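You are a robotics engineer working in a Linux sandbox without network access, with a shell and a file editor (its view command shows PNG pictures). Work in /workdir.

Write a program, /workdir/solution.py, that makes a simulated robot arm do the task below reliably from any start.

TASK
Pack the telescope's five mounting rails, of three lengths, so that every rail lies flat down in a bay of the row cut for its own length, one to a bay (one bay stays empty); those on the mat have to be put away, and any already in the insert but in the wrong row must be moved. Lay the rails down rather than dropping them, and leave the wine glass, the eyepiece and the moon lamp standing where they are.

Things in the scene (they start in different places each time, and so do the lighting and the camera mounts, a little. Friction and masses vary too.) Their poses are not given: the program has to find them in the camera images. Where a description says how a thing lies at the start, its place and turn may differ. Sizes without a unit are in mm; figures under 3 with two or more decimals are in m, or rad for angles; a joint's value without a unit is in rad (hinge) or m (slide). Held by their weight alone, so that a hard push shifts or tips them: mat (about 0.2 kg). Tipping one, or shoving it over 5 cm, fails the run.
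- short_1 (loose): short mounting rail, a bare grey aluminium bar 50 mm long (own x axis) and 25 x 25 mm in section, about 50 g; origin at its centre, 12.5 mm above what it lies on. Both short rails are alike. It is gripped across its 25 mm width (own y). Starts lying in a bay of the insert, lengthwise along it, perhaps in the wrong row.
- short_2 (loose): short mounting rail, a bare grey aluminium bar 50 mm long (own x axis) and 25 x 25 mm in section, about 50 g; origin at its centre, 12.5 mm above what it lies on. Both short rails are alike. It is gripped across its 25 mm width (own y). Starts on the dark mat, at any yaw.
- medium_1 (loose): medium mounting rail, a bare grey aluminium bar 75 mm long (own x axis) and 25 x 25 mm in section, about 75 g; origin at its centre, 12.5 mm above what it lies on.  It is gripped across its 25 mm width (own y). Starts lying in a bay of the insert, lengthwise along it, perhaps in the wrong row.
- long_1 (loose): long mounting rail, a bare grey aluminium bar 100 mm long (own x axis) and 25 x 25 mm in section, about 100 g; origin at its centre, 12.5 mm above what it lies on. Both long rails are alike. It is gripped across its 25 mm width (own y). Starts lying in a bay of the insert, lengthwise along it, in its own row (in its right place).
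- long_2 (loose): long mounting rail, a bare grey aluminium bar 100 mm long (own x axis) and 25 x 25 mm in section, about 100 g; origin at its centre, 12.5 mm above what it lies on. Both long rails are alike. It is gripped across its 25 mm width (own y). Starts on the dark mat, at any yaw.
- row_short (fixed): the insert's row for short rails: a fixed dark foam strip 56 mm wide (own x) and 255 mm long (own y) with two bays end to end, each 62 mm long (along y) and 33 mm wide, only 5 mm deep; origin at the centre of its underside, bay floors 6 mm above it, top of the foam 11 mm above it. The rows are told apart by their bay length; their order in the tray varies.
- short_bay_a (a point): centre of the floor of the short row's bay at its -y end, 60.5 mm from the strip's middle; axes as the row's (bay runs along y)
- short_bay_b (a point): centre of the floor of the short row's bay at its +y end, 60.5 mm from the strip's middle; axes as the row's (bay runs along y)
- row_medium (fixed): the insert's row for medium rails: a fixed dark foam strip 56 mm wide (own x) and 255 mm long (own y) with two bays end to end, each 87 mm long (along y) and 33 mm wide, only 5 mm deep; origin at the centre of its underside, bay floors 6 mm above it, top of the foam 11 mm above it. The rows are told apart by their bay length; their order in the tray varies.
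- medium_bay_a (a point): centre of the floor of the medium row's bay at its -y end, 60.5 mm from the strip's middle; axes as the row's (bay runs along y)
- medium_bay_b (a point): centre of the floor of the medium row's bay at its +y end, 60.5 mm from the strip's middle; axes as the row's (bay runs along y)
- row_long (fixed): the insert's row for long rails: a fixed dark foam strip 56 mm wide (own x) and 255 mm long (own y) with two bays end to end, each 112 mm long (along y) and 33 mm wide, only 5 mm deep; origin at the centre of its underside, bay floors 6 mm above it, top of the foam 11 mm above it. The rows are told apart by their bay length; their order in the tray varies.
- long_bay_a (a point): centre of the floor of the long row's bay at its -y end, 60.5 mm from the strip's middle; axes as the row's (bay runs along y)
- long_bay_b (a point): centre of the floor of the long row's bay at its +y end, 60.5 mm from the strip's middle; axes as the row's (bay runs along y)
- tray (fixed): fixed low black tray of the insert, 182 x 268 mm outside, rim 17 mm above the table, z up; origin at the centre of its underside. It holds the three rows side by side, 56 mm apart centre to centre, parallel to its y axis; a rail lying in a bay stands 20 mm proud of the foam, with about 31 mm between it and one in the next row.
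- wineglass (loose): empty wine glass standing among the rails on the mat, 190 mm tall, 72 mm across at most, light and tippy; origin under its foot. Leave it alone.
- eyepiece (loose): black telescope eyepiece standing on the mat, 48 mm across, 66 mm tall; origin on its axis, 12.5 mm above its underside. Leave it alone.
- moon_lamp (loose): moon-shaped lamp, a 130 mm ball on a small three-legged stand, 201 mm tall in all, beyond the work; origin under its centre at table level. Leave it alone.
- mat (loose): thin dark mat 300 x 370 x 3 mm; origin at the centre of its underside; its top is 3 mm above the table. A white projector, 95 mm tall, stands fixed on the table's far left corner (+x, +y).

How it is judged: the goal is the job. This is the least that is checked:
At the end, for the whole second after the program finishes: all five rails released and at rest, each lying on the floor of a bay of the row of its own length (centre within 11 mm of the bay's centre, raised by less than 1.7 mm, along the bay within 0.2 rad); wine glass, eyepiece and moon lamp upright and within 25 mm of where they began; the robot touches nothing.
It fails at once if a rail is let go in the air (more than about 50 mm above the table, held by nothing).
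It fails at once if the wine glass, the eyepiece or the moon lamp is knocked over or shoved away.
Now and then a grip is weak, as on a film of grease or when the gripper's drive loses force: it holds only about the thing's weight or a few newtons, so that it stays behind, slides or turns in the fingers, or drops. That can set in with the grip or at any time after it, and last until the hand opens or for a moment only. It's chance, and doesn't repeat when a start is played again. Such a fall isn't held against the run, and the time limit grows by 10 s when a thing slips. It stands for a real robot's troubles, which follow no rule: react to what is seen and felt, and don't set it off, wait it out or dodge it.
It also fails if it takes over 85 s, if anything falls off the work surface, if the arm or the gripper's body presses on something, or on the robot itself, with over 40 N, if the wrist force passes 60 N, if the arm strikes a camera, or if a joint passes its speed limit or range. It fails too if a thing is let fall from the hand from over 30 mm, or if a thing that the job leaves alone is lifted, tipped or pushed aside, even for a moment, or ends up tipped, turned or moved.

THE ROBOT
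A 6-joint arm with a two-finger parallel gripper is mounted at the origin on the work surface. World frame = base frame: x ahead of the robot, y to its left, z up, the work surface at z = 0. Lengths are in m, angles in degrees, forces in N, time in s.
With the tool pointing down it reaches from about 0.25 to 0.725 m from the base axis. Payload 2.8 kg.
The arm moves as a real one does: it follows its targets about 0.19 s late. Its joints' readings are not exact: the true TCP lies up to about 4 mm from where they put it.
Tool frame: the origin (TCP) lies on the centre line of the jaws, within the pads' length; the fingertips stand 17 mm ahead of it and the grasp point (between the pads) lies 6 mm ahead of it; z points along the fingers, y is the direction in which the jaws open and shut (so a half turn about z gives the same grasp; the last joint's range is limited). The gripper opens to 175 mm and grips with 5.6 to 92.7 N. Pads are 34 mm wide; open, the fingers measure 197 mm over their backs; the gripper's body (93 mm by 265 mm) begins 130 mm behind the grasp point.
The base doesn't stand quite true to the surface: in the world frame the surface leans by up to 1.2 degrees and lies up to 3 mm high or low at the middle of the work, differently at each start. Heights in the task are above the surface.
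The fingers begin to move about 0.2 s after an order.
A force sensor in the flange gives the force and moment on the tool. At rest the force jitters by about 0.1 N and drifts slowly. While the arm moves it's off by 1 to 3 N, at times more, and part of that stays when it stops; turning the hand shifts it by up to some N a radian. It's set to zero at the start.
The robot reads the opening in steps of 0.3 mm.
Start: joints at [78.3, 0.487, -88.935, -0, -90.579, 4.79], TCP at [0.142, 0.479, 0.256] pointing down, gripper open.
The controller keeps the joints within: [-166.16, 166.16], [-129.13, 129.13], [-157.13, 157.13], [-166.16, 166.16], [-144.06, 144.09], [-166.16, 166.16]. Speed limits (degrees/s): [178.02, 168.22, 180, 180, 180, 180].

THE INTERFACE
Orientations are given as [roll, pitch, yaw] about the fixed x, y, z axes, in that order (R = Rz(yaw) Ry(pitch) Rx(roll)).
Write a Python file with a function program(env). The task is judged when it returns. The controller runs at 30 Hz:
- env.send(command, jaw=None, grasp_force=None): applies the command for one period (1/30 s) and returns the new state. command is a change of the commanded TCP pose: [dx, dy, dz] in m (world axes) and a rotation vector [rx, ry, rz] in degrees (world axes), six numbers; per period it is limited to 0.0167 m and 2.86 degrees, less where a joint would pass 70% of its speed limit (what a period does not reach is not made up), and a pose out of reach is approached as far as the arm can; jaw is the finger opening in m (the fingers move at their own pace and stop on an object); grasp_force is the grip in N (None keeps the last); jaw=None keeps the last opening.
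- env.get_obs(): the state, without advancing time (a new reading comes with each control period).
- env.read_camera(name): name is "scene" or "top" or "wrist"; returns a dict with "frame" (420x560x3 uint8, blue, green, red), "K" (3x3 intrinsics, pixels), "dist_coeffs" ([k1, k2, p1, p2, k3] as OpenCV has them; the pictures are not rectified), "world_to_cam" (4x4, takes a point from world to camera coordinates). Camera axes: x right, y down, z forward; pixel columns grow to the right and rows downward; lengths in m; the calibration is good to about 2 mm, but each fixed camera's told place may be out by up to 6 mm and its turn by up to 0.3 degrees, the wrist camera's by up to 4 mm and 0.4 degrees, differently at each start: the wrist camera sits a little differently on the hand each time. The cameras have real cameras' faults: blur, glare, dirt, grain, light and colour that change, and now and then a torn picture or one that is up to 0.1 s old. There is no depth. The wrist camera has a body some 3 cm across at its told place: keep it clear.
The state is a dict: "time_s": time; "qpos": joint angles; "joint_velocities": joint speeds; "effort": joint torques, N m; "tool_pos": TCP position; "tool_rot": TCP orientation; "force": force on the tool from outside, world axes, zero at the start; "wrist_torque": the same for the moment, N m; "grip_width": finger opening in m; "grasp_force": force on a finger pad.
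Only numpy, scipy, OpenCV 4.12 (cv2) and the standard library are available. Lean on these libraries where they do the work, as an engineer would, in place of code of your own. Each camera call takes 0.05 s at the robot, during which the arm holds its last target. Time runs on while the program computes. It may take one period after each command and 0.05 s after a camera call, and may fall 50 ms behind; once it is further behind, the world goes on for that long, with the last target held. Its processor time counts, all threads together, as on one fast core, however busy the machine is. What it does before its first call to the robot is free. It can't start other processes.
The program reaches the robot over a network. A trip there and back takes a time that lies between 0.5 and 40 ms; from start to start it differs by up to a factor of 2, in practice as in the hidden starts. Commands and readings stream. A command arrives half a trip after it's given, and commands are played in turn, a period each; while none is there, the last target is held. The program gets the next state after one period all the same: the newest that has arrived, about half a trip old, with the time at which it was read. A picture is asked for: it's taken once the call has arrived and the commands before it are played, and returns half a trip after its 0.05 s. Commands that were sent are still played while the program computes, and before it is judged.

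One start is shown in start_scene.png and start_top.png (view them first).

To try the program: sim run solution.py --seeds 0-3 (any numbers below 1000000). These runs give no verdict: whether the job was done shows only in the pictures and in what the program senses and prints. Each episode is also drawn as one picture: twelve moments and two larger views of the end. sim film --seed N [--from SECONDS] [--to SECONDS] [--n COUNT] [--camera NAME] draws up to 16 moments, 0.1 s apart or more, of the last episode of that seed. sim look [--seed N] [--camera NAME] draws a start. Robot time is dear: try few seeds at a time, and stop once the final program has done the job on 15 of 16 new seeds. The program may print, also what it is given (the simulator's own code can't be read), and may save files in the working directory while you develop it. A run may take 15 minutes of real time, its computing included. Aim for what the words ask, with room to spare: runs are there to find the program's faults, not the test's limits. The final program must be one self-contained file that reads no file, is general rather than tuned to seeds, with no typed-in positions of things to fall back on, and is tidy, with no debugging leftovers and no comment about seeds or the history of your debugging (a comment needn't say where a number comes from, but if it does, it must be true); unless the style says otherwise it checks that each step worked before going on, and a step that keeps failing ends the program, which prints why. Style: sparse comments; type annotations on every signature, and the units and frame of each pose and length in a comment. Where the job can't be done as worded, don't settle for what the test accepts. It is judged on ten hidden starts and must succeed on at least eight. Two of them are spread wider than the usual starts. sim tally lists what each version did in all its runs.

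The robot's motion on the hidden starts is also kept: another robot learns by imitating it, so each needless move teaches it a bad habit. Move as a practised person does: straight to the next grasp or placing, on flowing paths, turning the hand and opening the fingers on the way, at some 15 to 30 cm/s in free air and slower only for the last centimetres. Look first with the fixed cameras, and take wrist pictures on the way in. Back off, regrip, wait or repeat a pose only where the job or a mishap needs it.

View /workdir/start_scene.png

View /workdir/start_top.png

```bash
cd /workdir; ls -la; sim --help; sim run --help; sim look --help; sim film --help; nproc; python3 -c "import cv2,scipy,numpy;print(cv2.__version__,scipy.__version__,numpy.__version__)"
```

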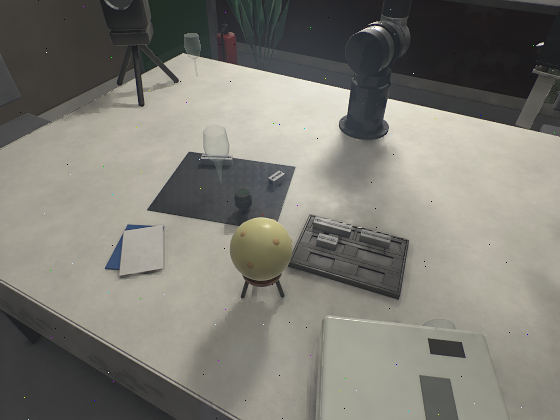

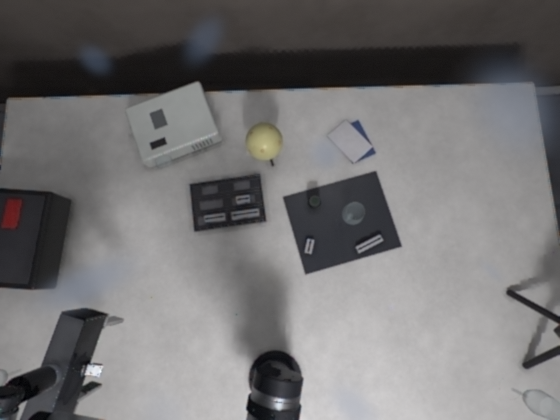

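```text
total 460
drwxr-xr-x  3 agent agent   4096 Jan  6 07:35 .
drwxr-xr-x 23 root  root    4096 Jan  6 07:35 ..
drwxr-xr-x  2 agent agent   4096 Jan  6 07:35 pics
-rw-r--r--  1 agent agent 231950 Jan  1  1970 start_scene.png
-rw-r--r--  1 agent agent 223753 Jan  1  1970 start_top.png
usage: sim [-h] {run,look,film,tally} ...

positional arguments:
  {run,look,film,tally}

options:
  -h, --help            show this help message and exit
usage: sim run [-h] [--seeds SEEDS] [--film] program

positional arguments:
  program

options:
  -h, --help     show this help message and exit
  --seeds SEEDS
  --film
usage: sim look [-h] [--seed SEED] [--camera CAMERA]

options:
  -h, --help       show this help message and exit
  --seed SEED
  --camera CAMERA
usage: sim film [-h] [--seed SEED] [--from START] [--to STOP] [--n N]
                [--camera CAMERA]

options:
  -h, --help       show this help message and exit
  --seed SEED
  --from START
  --to STOP
  --n N
  --camera CAMERA
4
4.12.0 1.16.1 2.3.5
```

```bash
cd /workdir; mkdir -p data; cat > probe.py <<'E'
import numpy as np, pickle, time, os
def program(env):
    o=env.get_obs(); print(o)
    d={}
    for n in ("top","scene","wrist"):
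        d[n]=[env.read_camera(n) for i in range(3)]
        c=d[n][0]; print(n,c.keys(),c["K"],c["dist_coeffs"],np.linalg.inv(c["world_to_cam"]))
    d['obs']=env.get_obs(); print(d['obs'])
    k=len(os.listdir('/workdir/data'))
    pickle.dump(d,open('/workdir/data/s%d.pkl'%k,'wb'))
E
time sim run probe.py --seeds 0-0; ls data pics; sim look --seed 1 --camera top;  sim look --seed 1 --camera wrist; sim tally
```

```text
seed 0: ran (1.82 s)
  peaks (forces smoothed over 0.04 s; joint_speed as a share of its limit): {'wrist_N': 0.03, 'joint_speed': 0.0}
  printed:
    {'time_s': 0.0, 'qpos': array([ 7.83003027e+01,  5.11607168e-01, -8.89801383e+01,  6.59107005e-03,
           -9.05783938e+01,  4.78963743e+00]), 'joint_velocities': array([ 0.06064471, -0.0311568 , -0.08506254, -0.03059786, -0.11220599,
            0.01139724]), 'effort': array([-4.86810650e-03, -3.43285435e+01,  2.55952401e+01, -1.58406944e+00,
           -6.79744415e-02,  4.90886132e-03]), 'tool_pos': array([0.14181995, 0.47912672, 0.254904  ]), 'tool_rot': array([-1.79999289e+02,  7.04446741e-02,  7.35107282e+01]), 'force': array([0., 0., 0.]), 'wrist_torque': array([-8.22843576e-05, -1.15776720e-03,  7.00345420e-04]), 'grasp_force': 0.0, 'grip_width': 0.1749}
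    top dict_keys(['frame', 'K', 'dist_coeffs', 'world_to_cam']) [[370.055   0.    279.5  ]
     [  0.    370.055 209.5  ]
     [  0.      0.      1.   ]] [-0.05  0.06  0.    0.    0.  ] [[-0.00729694 -0.98267788  0.18517812  0.33365634]
     [-0.99992516  0.00898897  0.00829941 -0.05550281]
     [-0.0098202  -0.1851037  -0.98266993  1.32617338]
     [ 0.          0.          0.          1.        ]]
    scene dict_keys(['frame', 'K', 'dist_coeffs', 'world_to_cam']) [[372.37375    0.       279.618125]
     [  0.       372.37375  209.64875 ]
     [  0.         0.         1.      ]] [0. 0. 0. 0. 0.] [[-0.4005095   0.63521074 -0.66037827  1.24258854]
     [ 0.91611542  0.29176811 -0.27496164  0.25549956]
     [ 0.01801873 -0.71510747 -0.69878225  0.76542138]
     [ 0.          0.          0.          1.        ]]
    wrist dict_keys(['frame', 'K', 'dist_coeffs', 'world_to_cam']) [[342.46625   0.      279.59625]
     [  0.      341.97625 205.88625]
     [  0.        0.        1.     ]] [-5.494e-02  6.203e-02  2.200e-04 -4.000e-05 -2.105e-02] [[ 9.58771776e-01 -2.77933414e-01 -5.92427125e-02  1.64238778e-01]
     [-2.84177191e-01 -9.37651896e-01 -2.00130570e-01  5.49400796e-01]
     [ 7.39308233e-05  2.08714970e-01 -9.77976511e-01  4.79724398e-01]
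     [ 0.00000000e+00  0.00000000e+00  0.00000000e+00  1.00000000e+00]]
    {'time_s': 0.525, 'qpos': array([ 7.83006077e+01,  5.11568752e-01, -8.89803336e+01,  6.55795870e-03,
           -9.05781928e+01,  4.79011464e+00]), 'joint_velocities': array([ 0.0508022 ,  0.03349443, -0.06414398, -0.06056664, -0.17377387,
            0.00577107]), 'effort': array([-1.99045132e-02, -3.83764028e+01,  2.55677724e+01, -1.74964248e+00,
           -6.61465081e-02,  1.42445580e-02]), 'tool_pos': array([0.14181764, 0.4791275 , 0.25490268]), 'tool_rot': array([-1.79999319e+02,  7.03978950e-02,  7.35105557e+01]), 'force': array([-0.03225818, -0.01228234, -0.25990638]), 'wrist_torque': array([-0.0115741 ,  0.01407437, -0.00172572]), 'grasp_force': 0.0, 'grip_width': 0.1749}
1 run
data:
s0.pkl

pics:
picture: /workdir/pics/look_1.png
picture: /workdir/pics/look_2.png
version 1, probe.py: 1 runs, on seeds 0; peak wrist force 0 N, highest fall 0 mm, largest shift of a thing to be left alone 0 mm
The program as it stands hasn't run.

real	0m3.639s
user	0m0.022s
sys	0m0.004s
```

View /workdir/pics/look_1.png

View /workdir/pics/look_2.png

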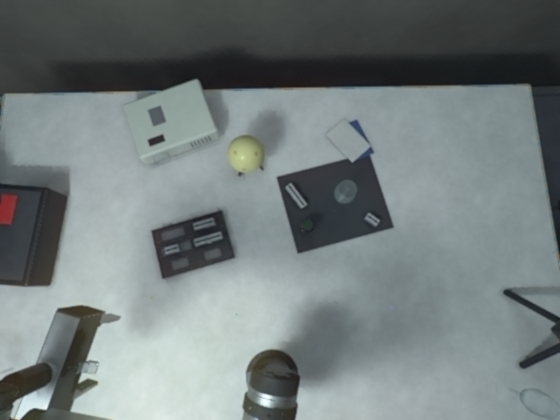

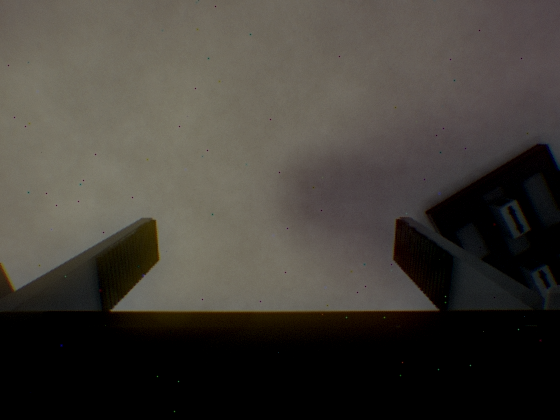

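```bash
cd /workdir; sed -i 's/; print(o)//; s/; print(n,c.keys().*$//; s/; print(d\[.obs.\])//' probe.py; cat probe.py; sim run probe.py --seeds 1-11 | grep -v peaks; cat > mont.py <<'E'
import pickle,cv2,numpy as np
for cam in('top','scene','wrist'):
    ims=[]
    for k in range(12):
        d=pickle.load(open(f'data/s{k}.pkl','rb'))
        f=d[cam][0]['frame']
        ims.append(f)
        print(k,cam,np.linalg.inv(d[cam][0]['world_to_cam'])[:3,3].round(3),d[cam][0]['K'][0,0],d['obs']['tool_pos'].round(3))
    cv2.imwrite(f'pics/m_{cam}.png',np.vstack([np.hstack(ims[i:i+3]) for i in range(0,12,3)]))
E
python3 mont.py
```

```text
import numpy as np, pickle, time, os
def program(env):
    o=env.get_obs()
    d={}
    for n in ("top","scene","wrist"):
        d[n]=[env.read_camera(n) for i in range(3)]
        c=d[n][0]
    d['obs']=env.get_obs()
    k=len(os.listdir('/workdir/data'))
    pickle.dump(d,open('/workdir/data/s%d.pkl'%k,'wb'))
seed 1: ran (1.87 s)
seed 2: ran (1.89 s)
seed 3: ran (1.82 s)
seed 4: ran (1.83 s)
seed 5: ran (1.89 s)
seed 6: ran (1.86 s)
seed 7: ran (1.85 s)
seed 8: ran (1.89 s)
seed 9: ran (1.84 s)
seed 10: ran (1.83 s)
seed 11: ran (1.89 s)
11 run
0 top [ 0.334 -0.056  1.326] 370.055 [0.142 0.479 0.255]
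1 top [ 0.338 -0.029  1.348] 370.055 [0.142 0.479 0.255]
2 top [ 0.313 -0.038  1.344] 370.055 [0.142 0.479 0.255]
3 top [ 0.322 -0.032  1.349] 370.055 [0.142 0.479 0.255]
4 top [ 0.333 -0.039  1.354] 370.055 [0.142 0.479 0.255]
5 top [ 0.372 -0.049  1.343] 370.055 [0.142 0.479 0.255]
6 top [ 0.326 -0.041  1.335] 370.055 [0.142 0.479 0.255]
7 top [ 0.357 -0.019  1.342] 370.055 [0.142 0.479 0.255]
8 top [ 0.3   -0.061  1.327] 370.055 [0.142 0.479 0.255]
9 top [ 0.344 -0.021  1.352] 370.055 [0.142 0.479 0.255]
10 top [ 0.371 -0.05   1.359] 370.055 [0.142 0.479 0.255]
11 top [ 0.312 -0.029  1.351] 370.055 [0.142 0.479 0.255]
0 scene [1.243 0.255 0.765] 372.37375 [0.142 0.479 0.255]
1 scene [1.257 0.243 0.71 ] 372.37375 [0.142 0.479 0.255]
2 scene [1.246 0.25  0.76 ] 372.37375 [0.142 0.479 0.255]
3 scene [1.259 0.26  0.751] 372.37375 [0.142 0.479 0.255]
4 scene [1.267 0.282 0.74 ] 372.37375 [0.142 0.479 0.255]
5 scene [1.255 0.256 0.746] 372.37375 [0.142 0.479 0.255]
6 scene [1.249 0.239 0.749] 372.37375 [0.142 0.479 0.255]
7 scene [1.281 0.264 0.715] 372.37375 [0.142 0.479 0.255]
8 scene [1.23  0.235 0.733] 372.37375 [0.142 0.479 0.255]
9 scene [1.26  0.276 0.72 ] 372.37375 [0.142 0.479 0.255]
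10 scene [1.256 0.263 0.738] 372.37375 [0.142 0.479 0.255]
11 scene [1.231 0.285 0.745] 372.37375 [0.142 0.479 0.255]
0 wrist [0.164 0.549 0.48 ] 342.46625 [0.142 0.479 0.255]
1 wrist [0.164 0.55  0.48 ] 342.46625 [0.142 0.479 0.255]
2 wrist [0.164 0.549 0.48 ] 342.46625 [0.142 0.479 0.255]
3 wrist [0.164 0.55  0.48 ] 342.46625 [0.142 0.479 0.255]
4 wrist [0.164 0.55  0.48 ] 342.46625 [0.142 0.479 0.255]
5 wrist [0.164 0.55  0.48 ] 342.46625 [0.142 0.479 0.255]
6 wrist [0.164 0.55  0.48 ] 342.46625 [0.142 0.479 0.255]
7 wrist [0.164 0.549 0.48 ] 342.46625 [0.142 0.479 0.255]
8 wrist [0.164 0.55  0.48 ] 342.46625 [0.142 0.479 0.255]
9 wrist [0.164 0.55  0.48 ] 342.46625 [0.142 0.479 0.255]
10 wrist [0.164 0.549 0.48 ] 342.46625 [0.142 0.479 0.255]
11 wrist [0.164 0.55  0.48 ] 342.46625 [0.142 0.479 0.255]
```

View /workdir/pics/m_top.png

View /workdir/pics/m_scene.png

View /workdir/pics/m_wrist.png

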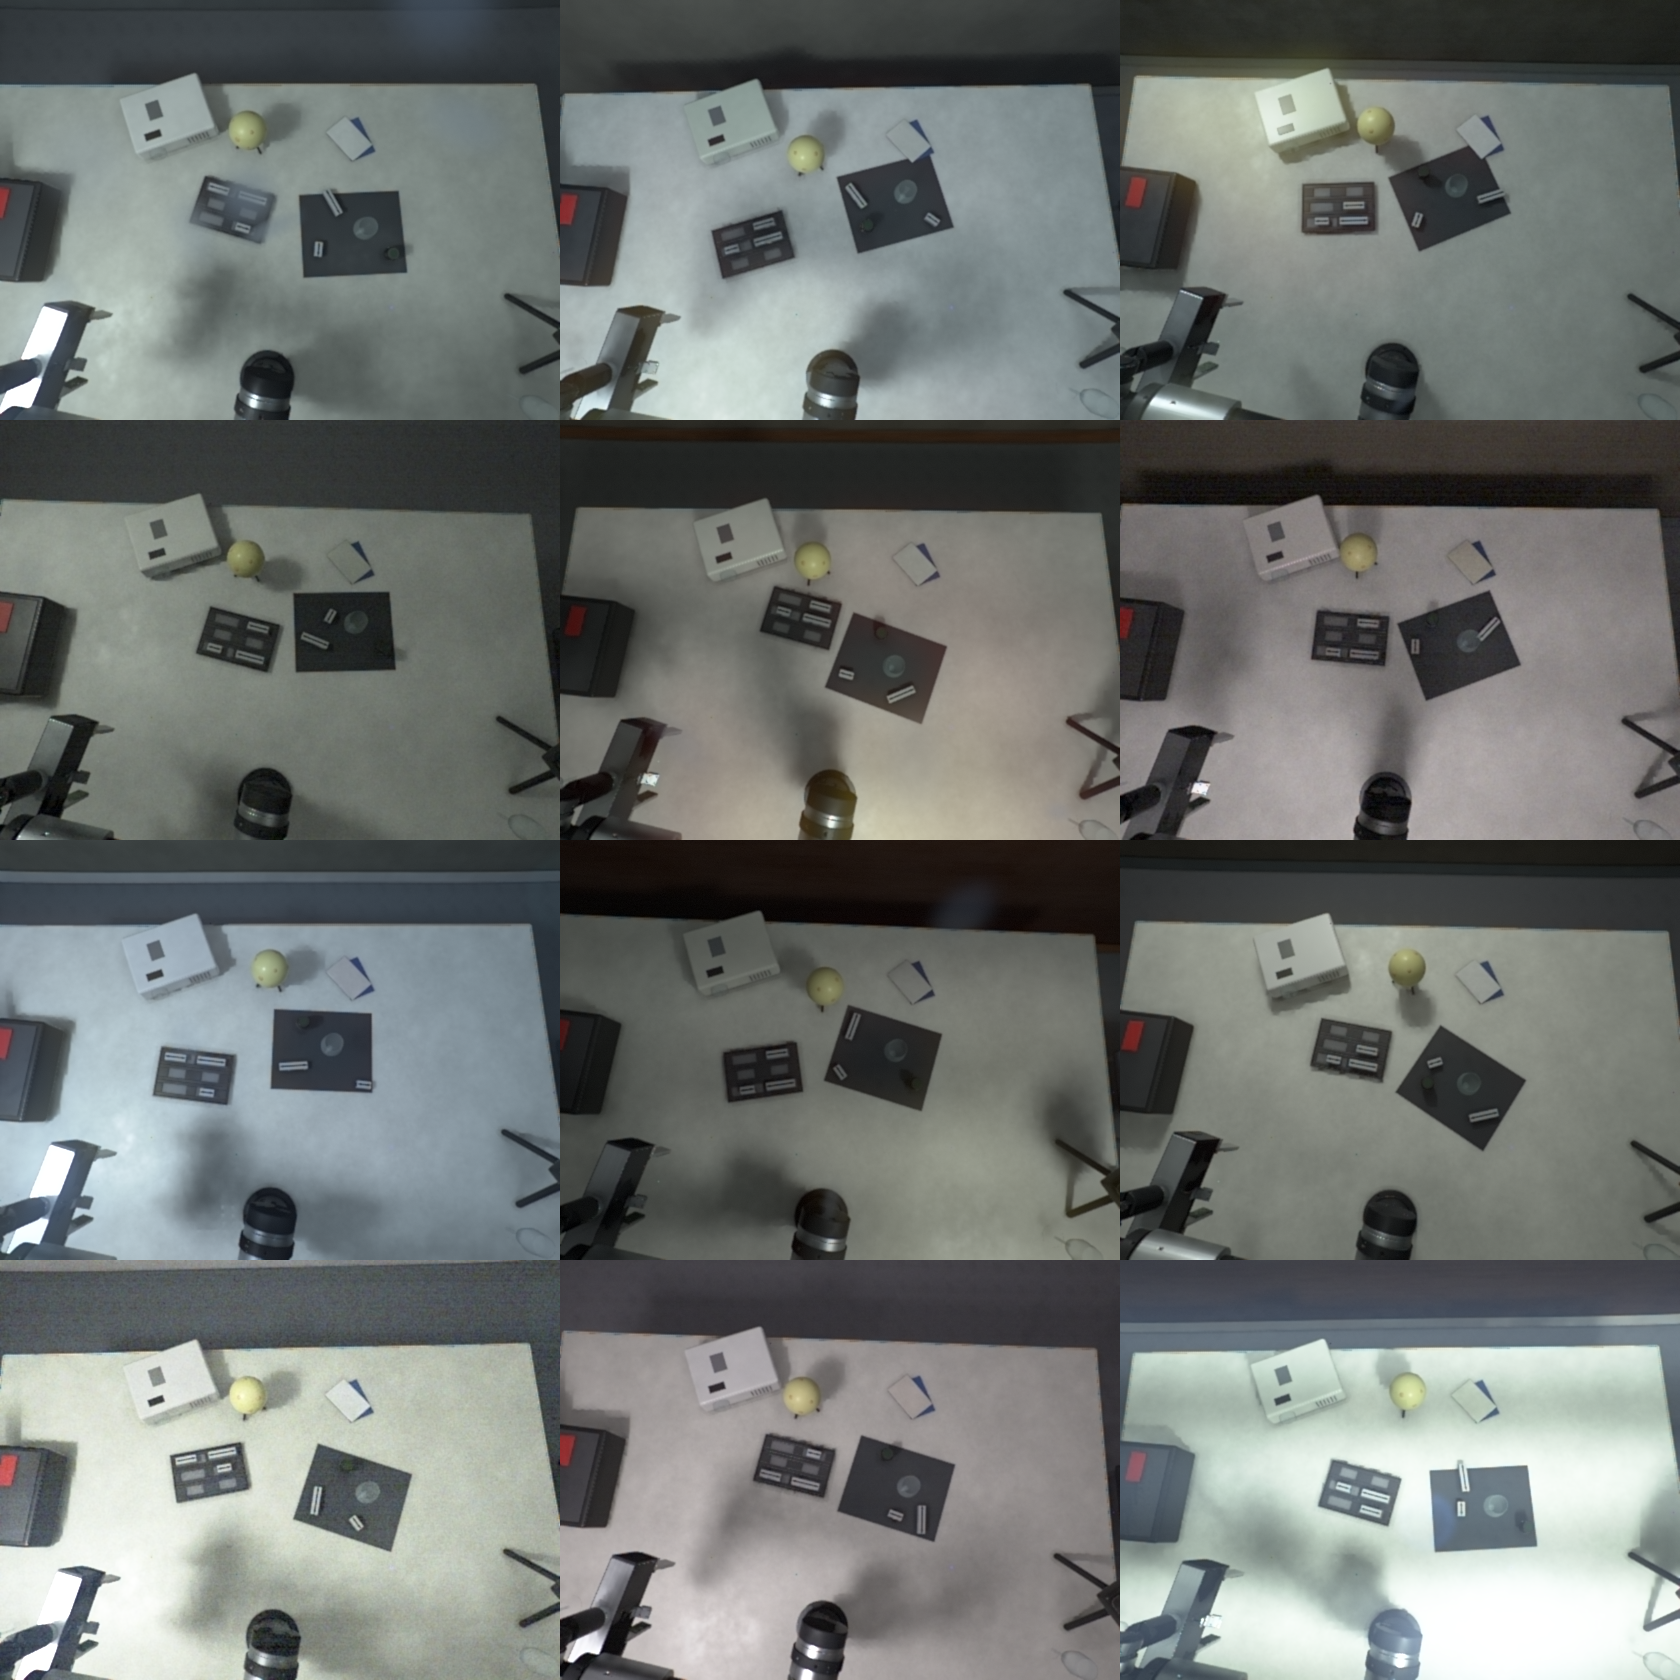

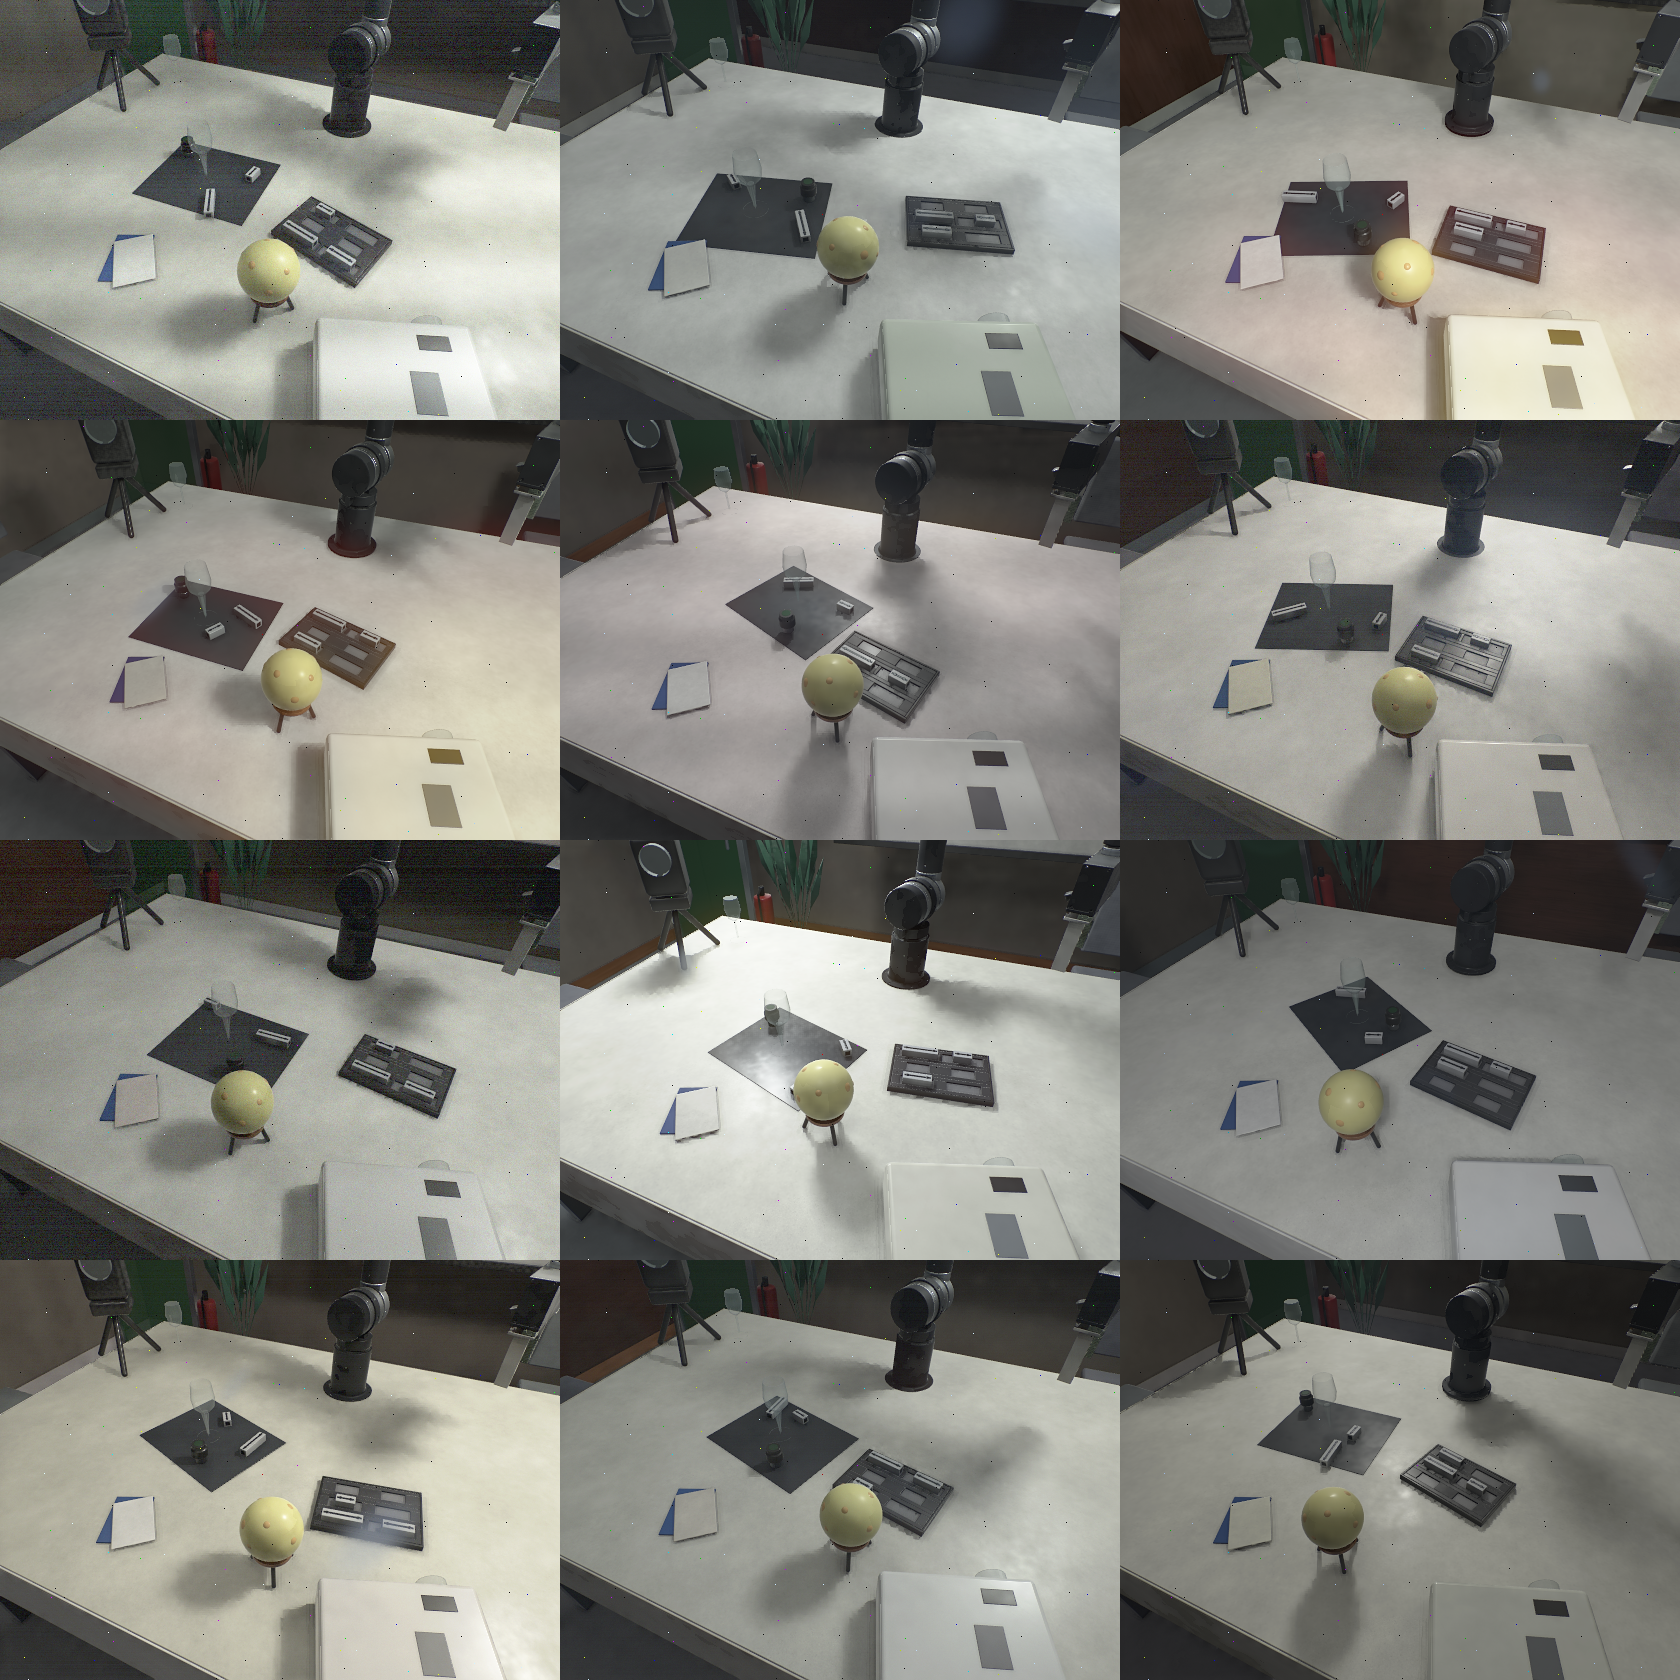

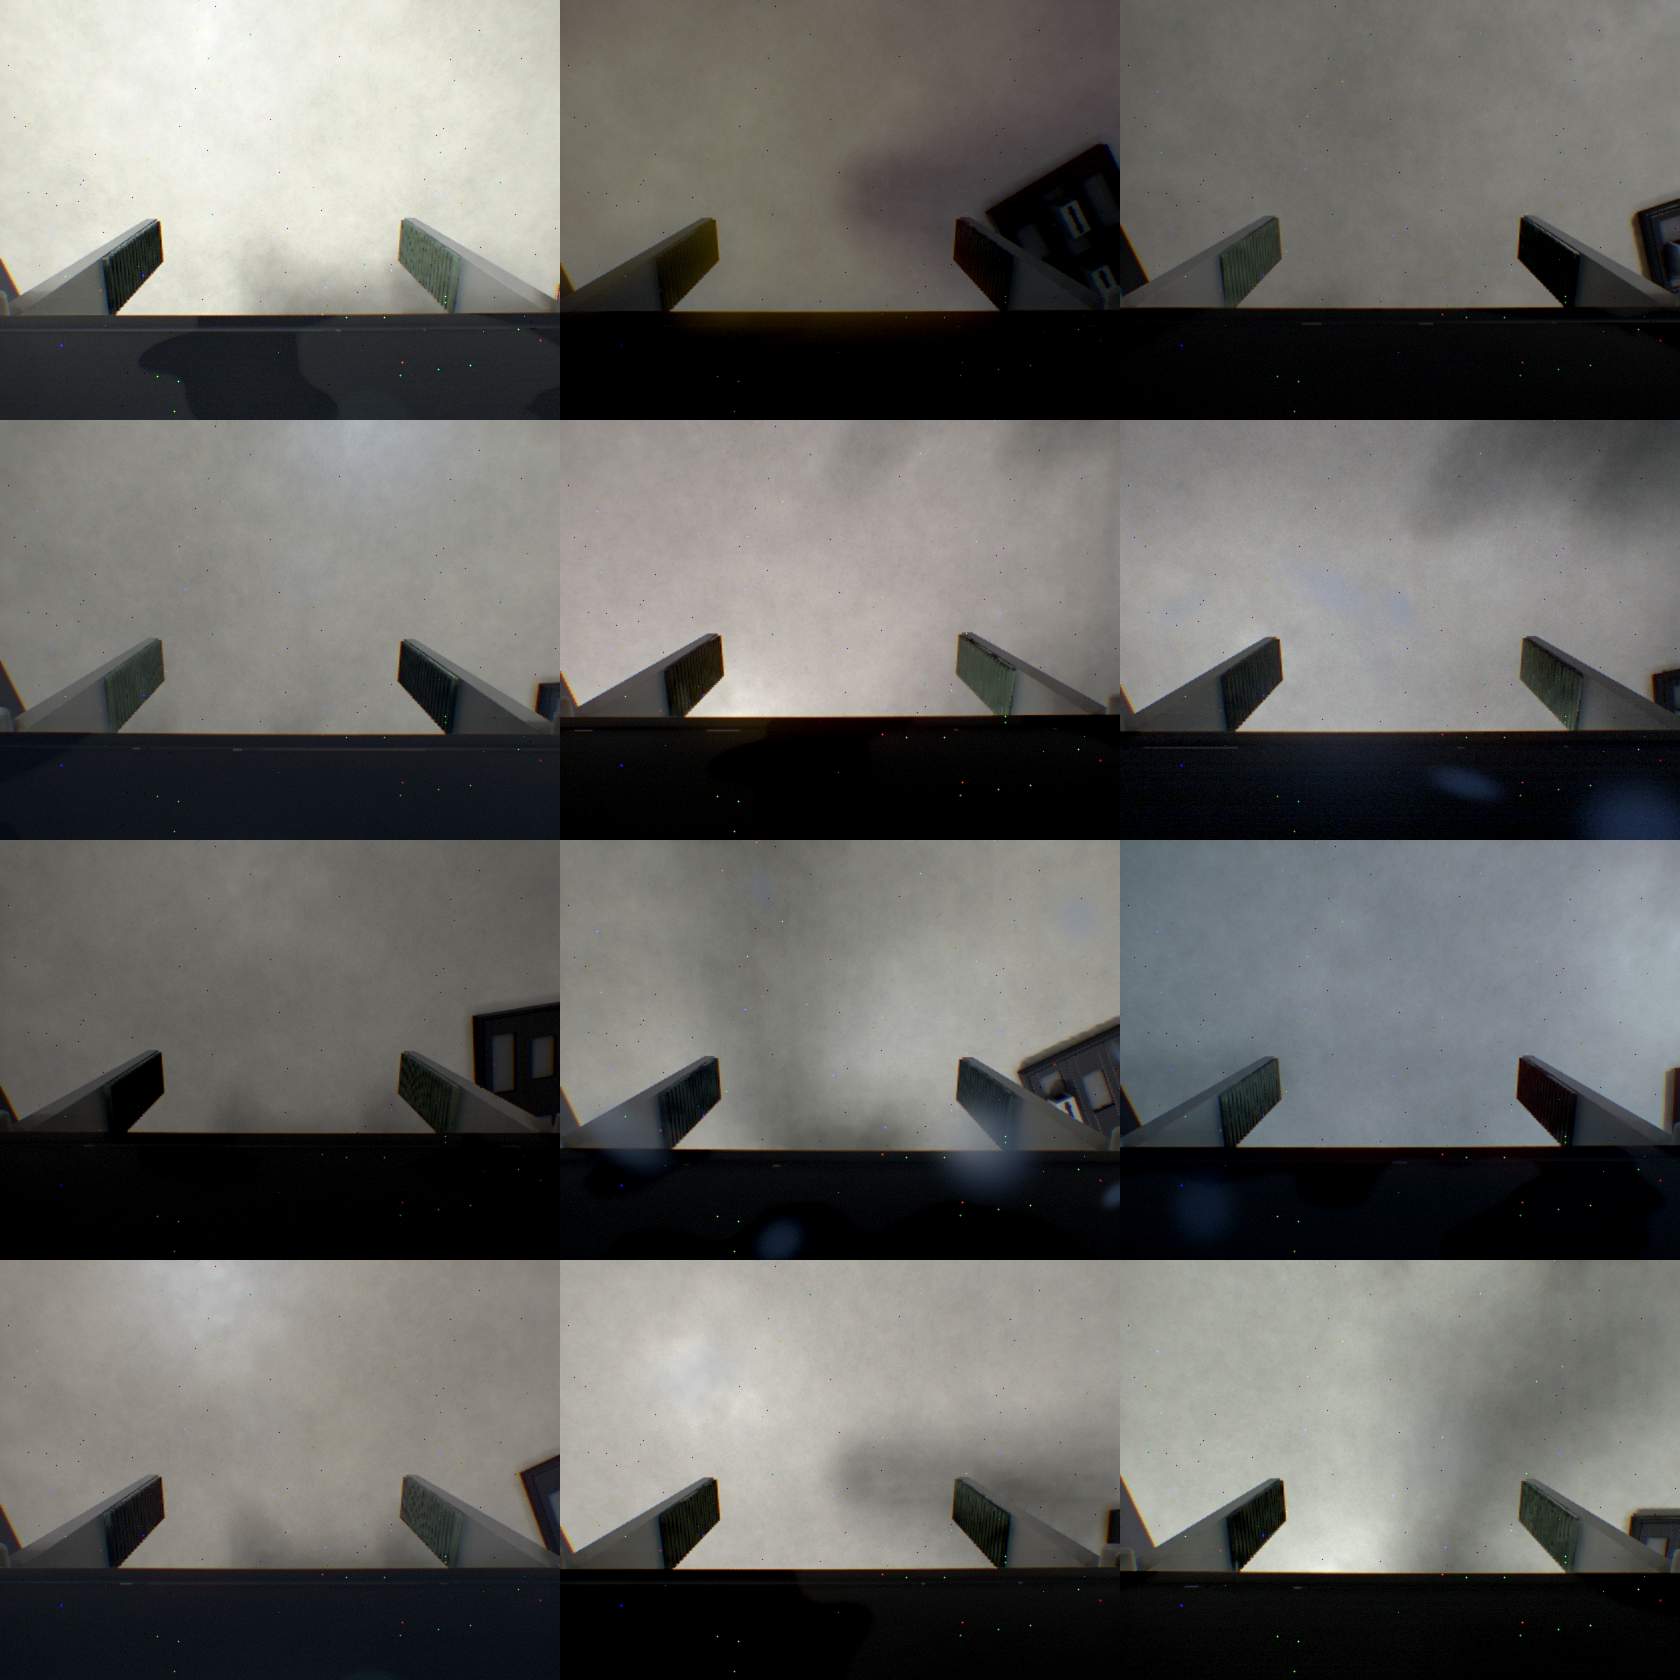

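```bash
cd /workdir; cat > util.py <<'E'
import pickle,cv2,numpy as np
def proj(c,P):
    T=c['world_to_cam'];P=np.asarray(P,float)
    q=P@T[:3,:3].T+T[:3,3]; x=q[...,0]/q[...,2];y=q[...,1]/q[...,2]
    k1,k2,p1,p2,k3=c['dist_coeffs'];r=x*x+y*y;f=1+r*(k1+r*(k2+r*k3));K=c['K']
    return np.stack([K[0,0]*(x*f+2*p1*x*y+p2*(r+2*x*x))+K[0,2],K[1,1]*(y*f+p1*(r+2*y*y)+2*p2*x*y)+K[1,2]],-1)
def ortho(c,f,z,x0=.25,x1=.85,y0=-.55,y1=.4,res=.001):
    X,Y=np.meshgrid(np.arange(x1,x0,-res),np.arange(y1,y0,-res),indexing='ij')
    uv=proj(c,np.stack([X,Y,X*0+z],-1)).astype(np.float32)
    return cv2.remap(f,uv[...,0],uv[...,1],cv2.INTER_CUBIC)
E
cat > o.py <<'E'
from util import *
for g in range(2):
  ims=[]
  for k in range(g*6,g*6+6):
    d=pickle.load(open(f'data/s{k}.pkl','rb'))
    f=np.median([c['frame'] for c in d['top']],0).astype(np.uint8)
    o=ortho(d['top'][0],f,.028); o=(255*(o/np.percentile(o,90))**.6).clip(0,255).astype(np.uint8)
    ims.append(o)
  cv2.imwrite(f'pics/o{g}.png',np.vstack([np.hstack(ims[i:i+2]) for i in range(0,6,2)]))
E
python3 o.py
```

View /workdir/pics/o0.png

View /workdir/pics/o1.png

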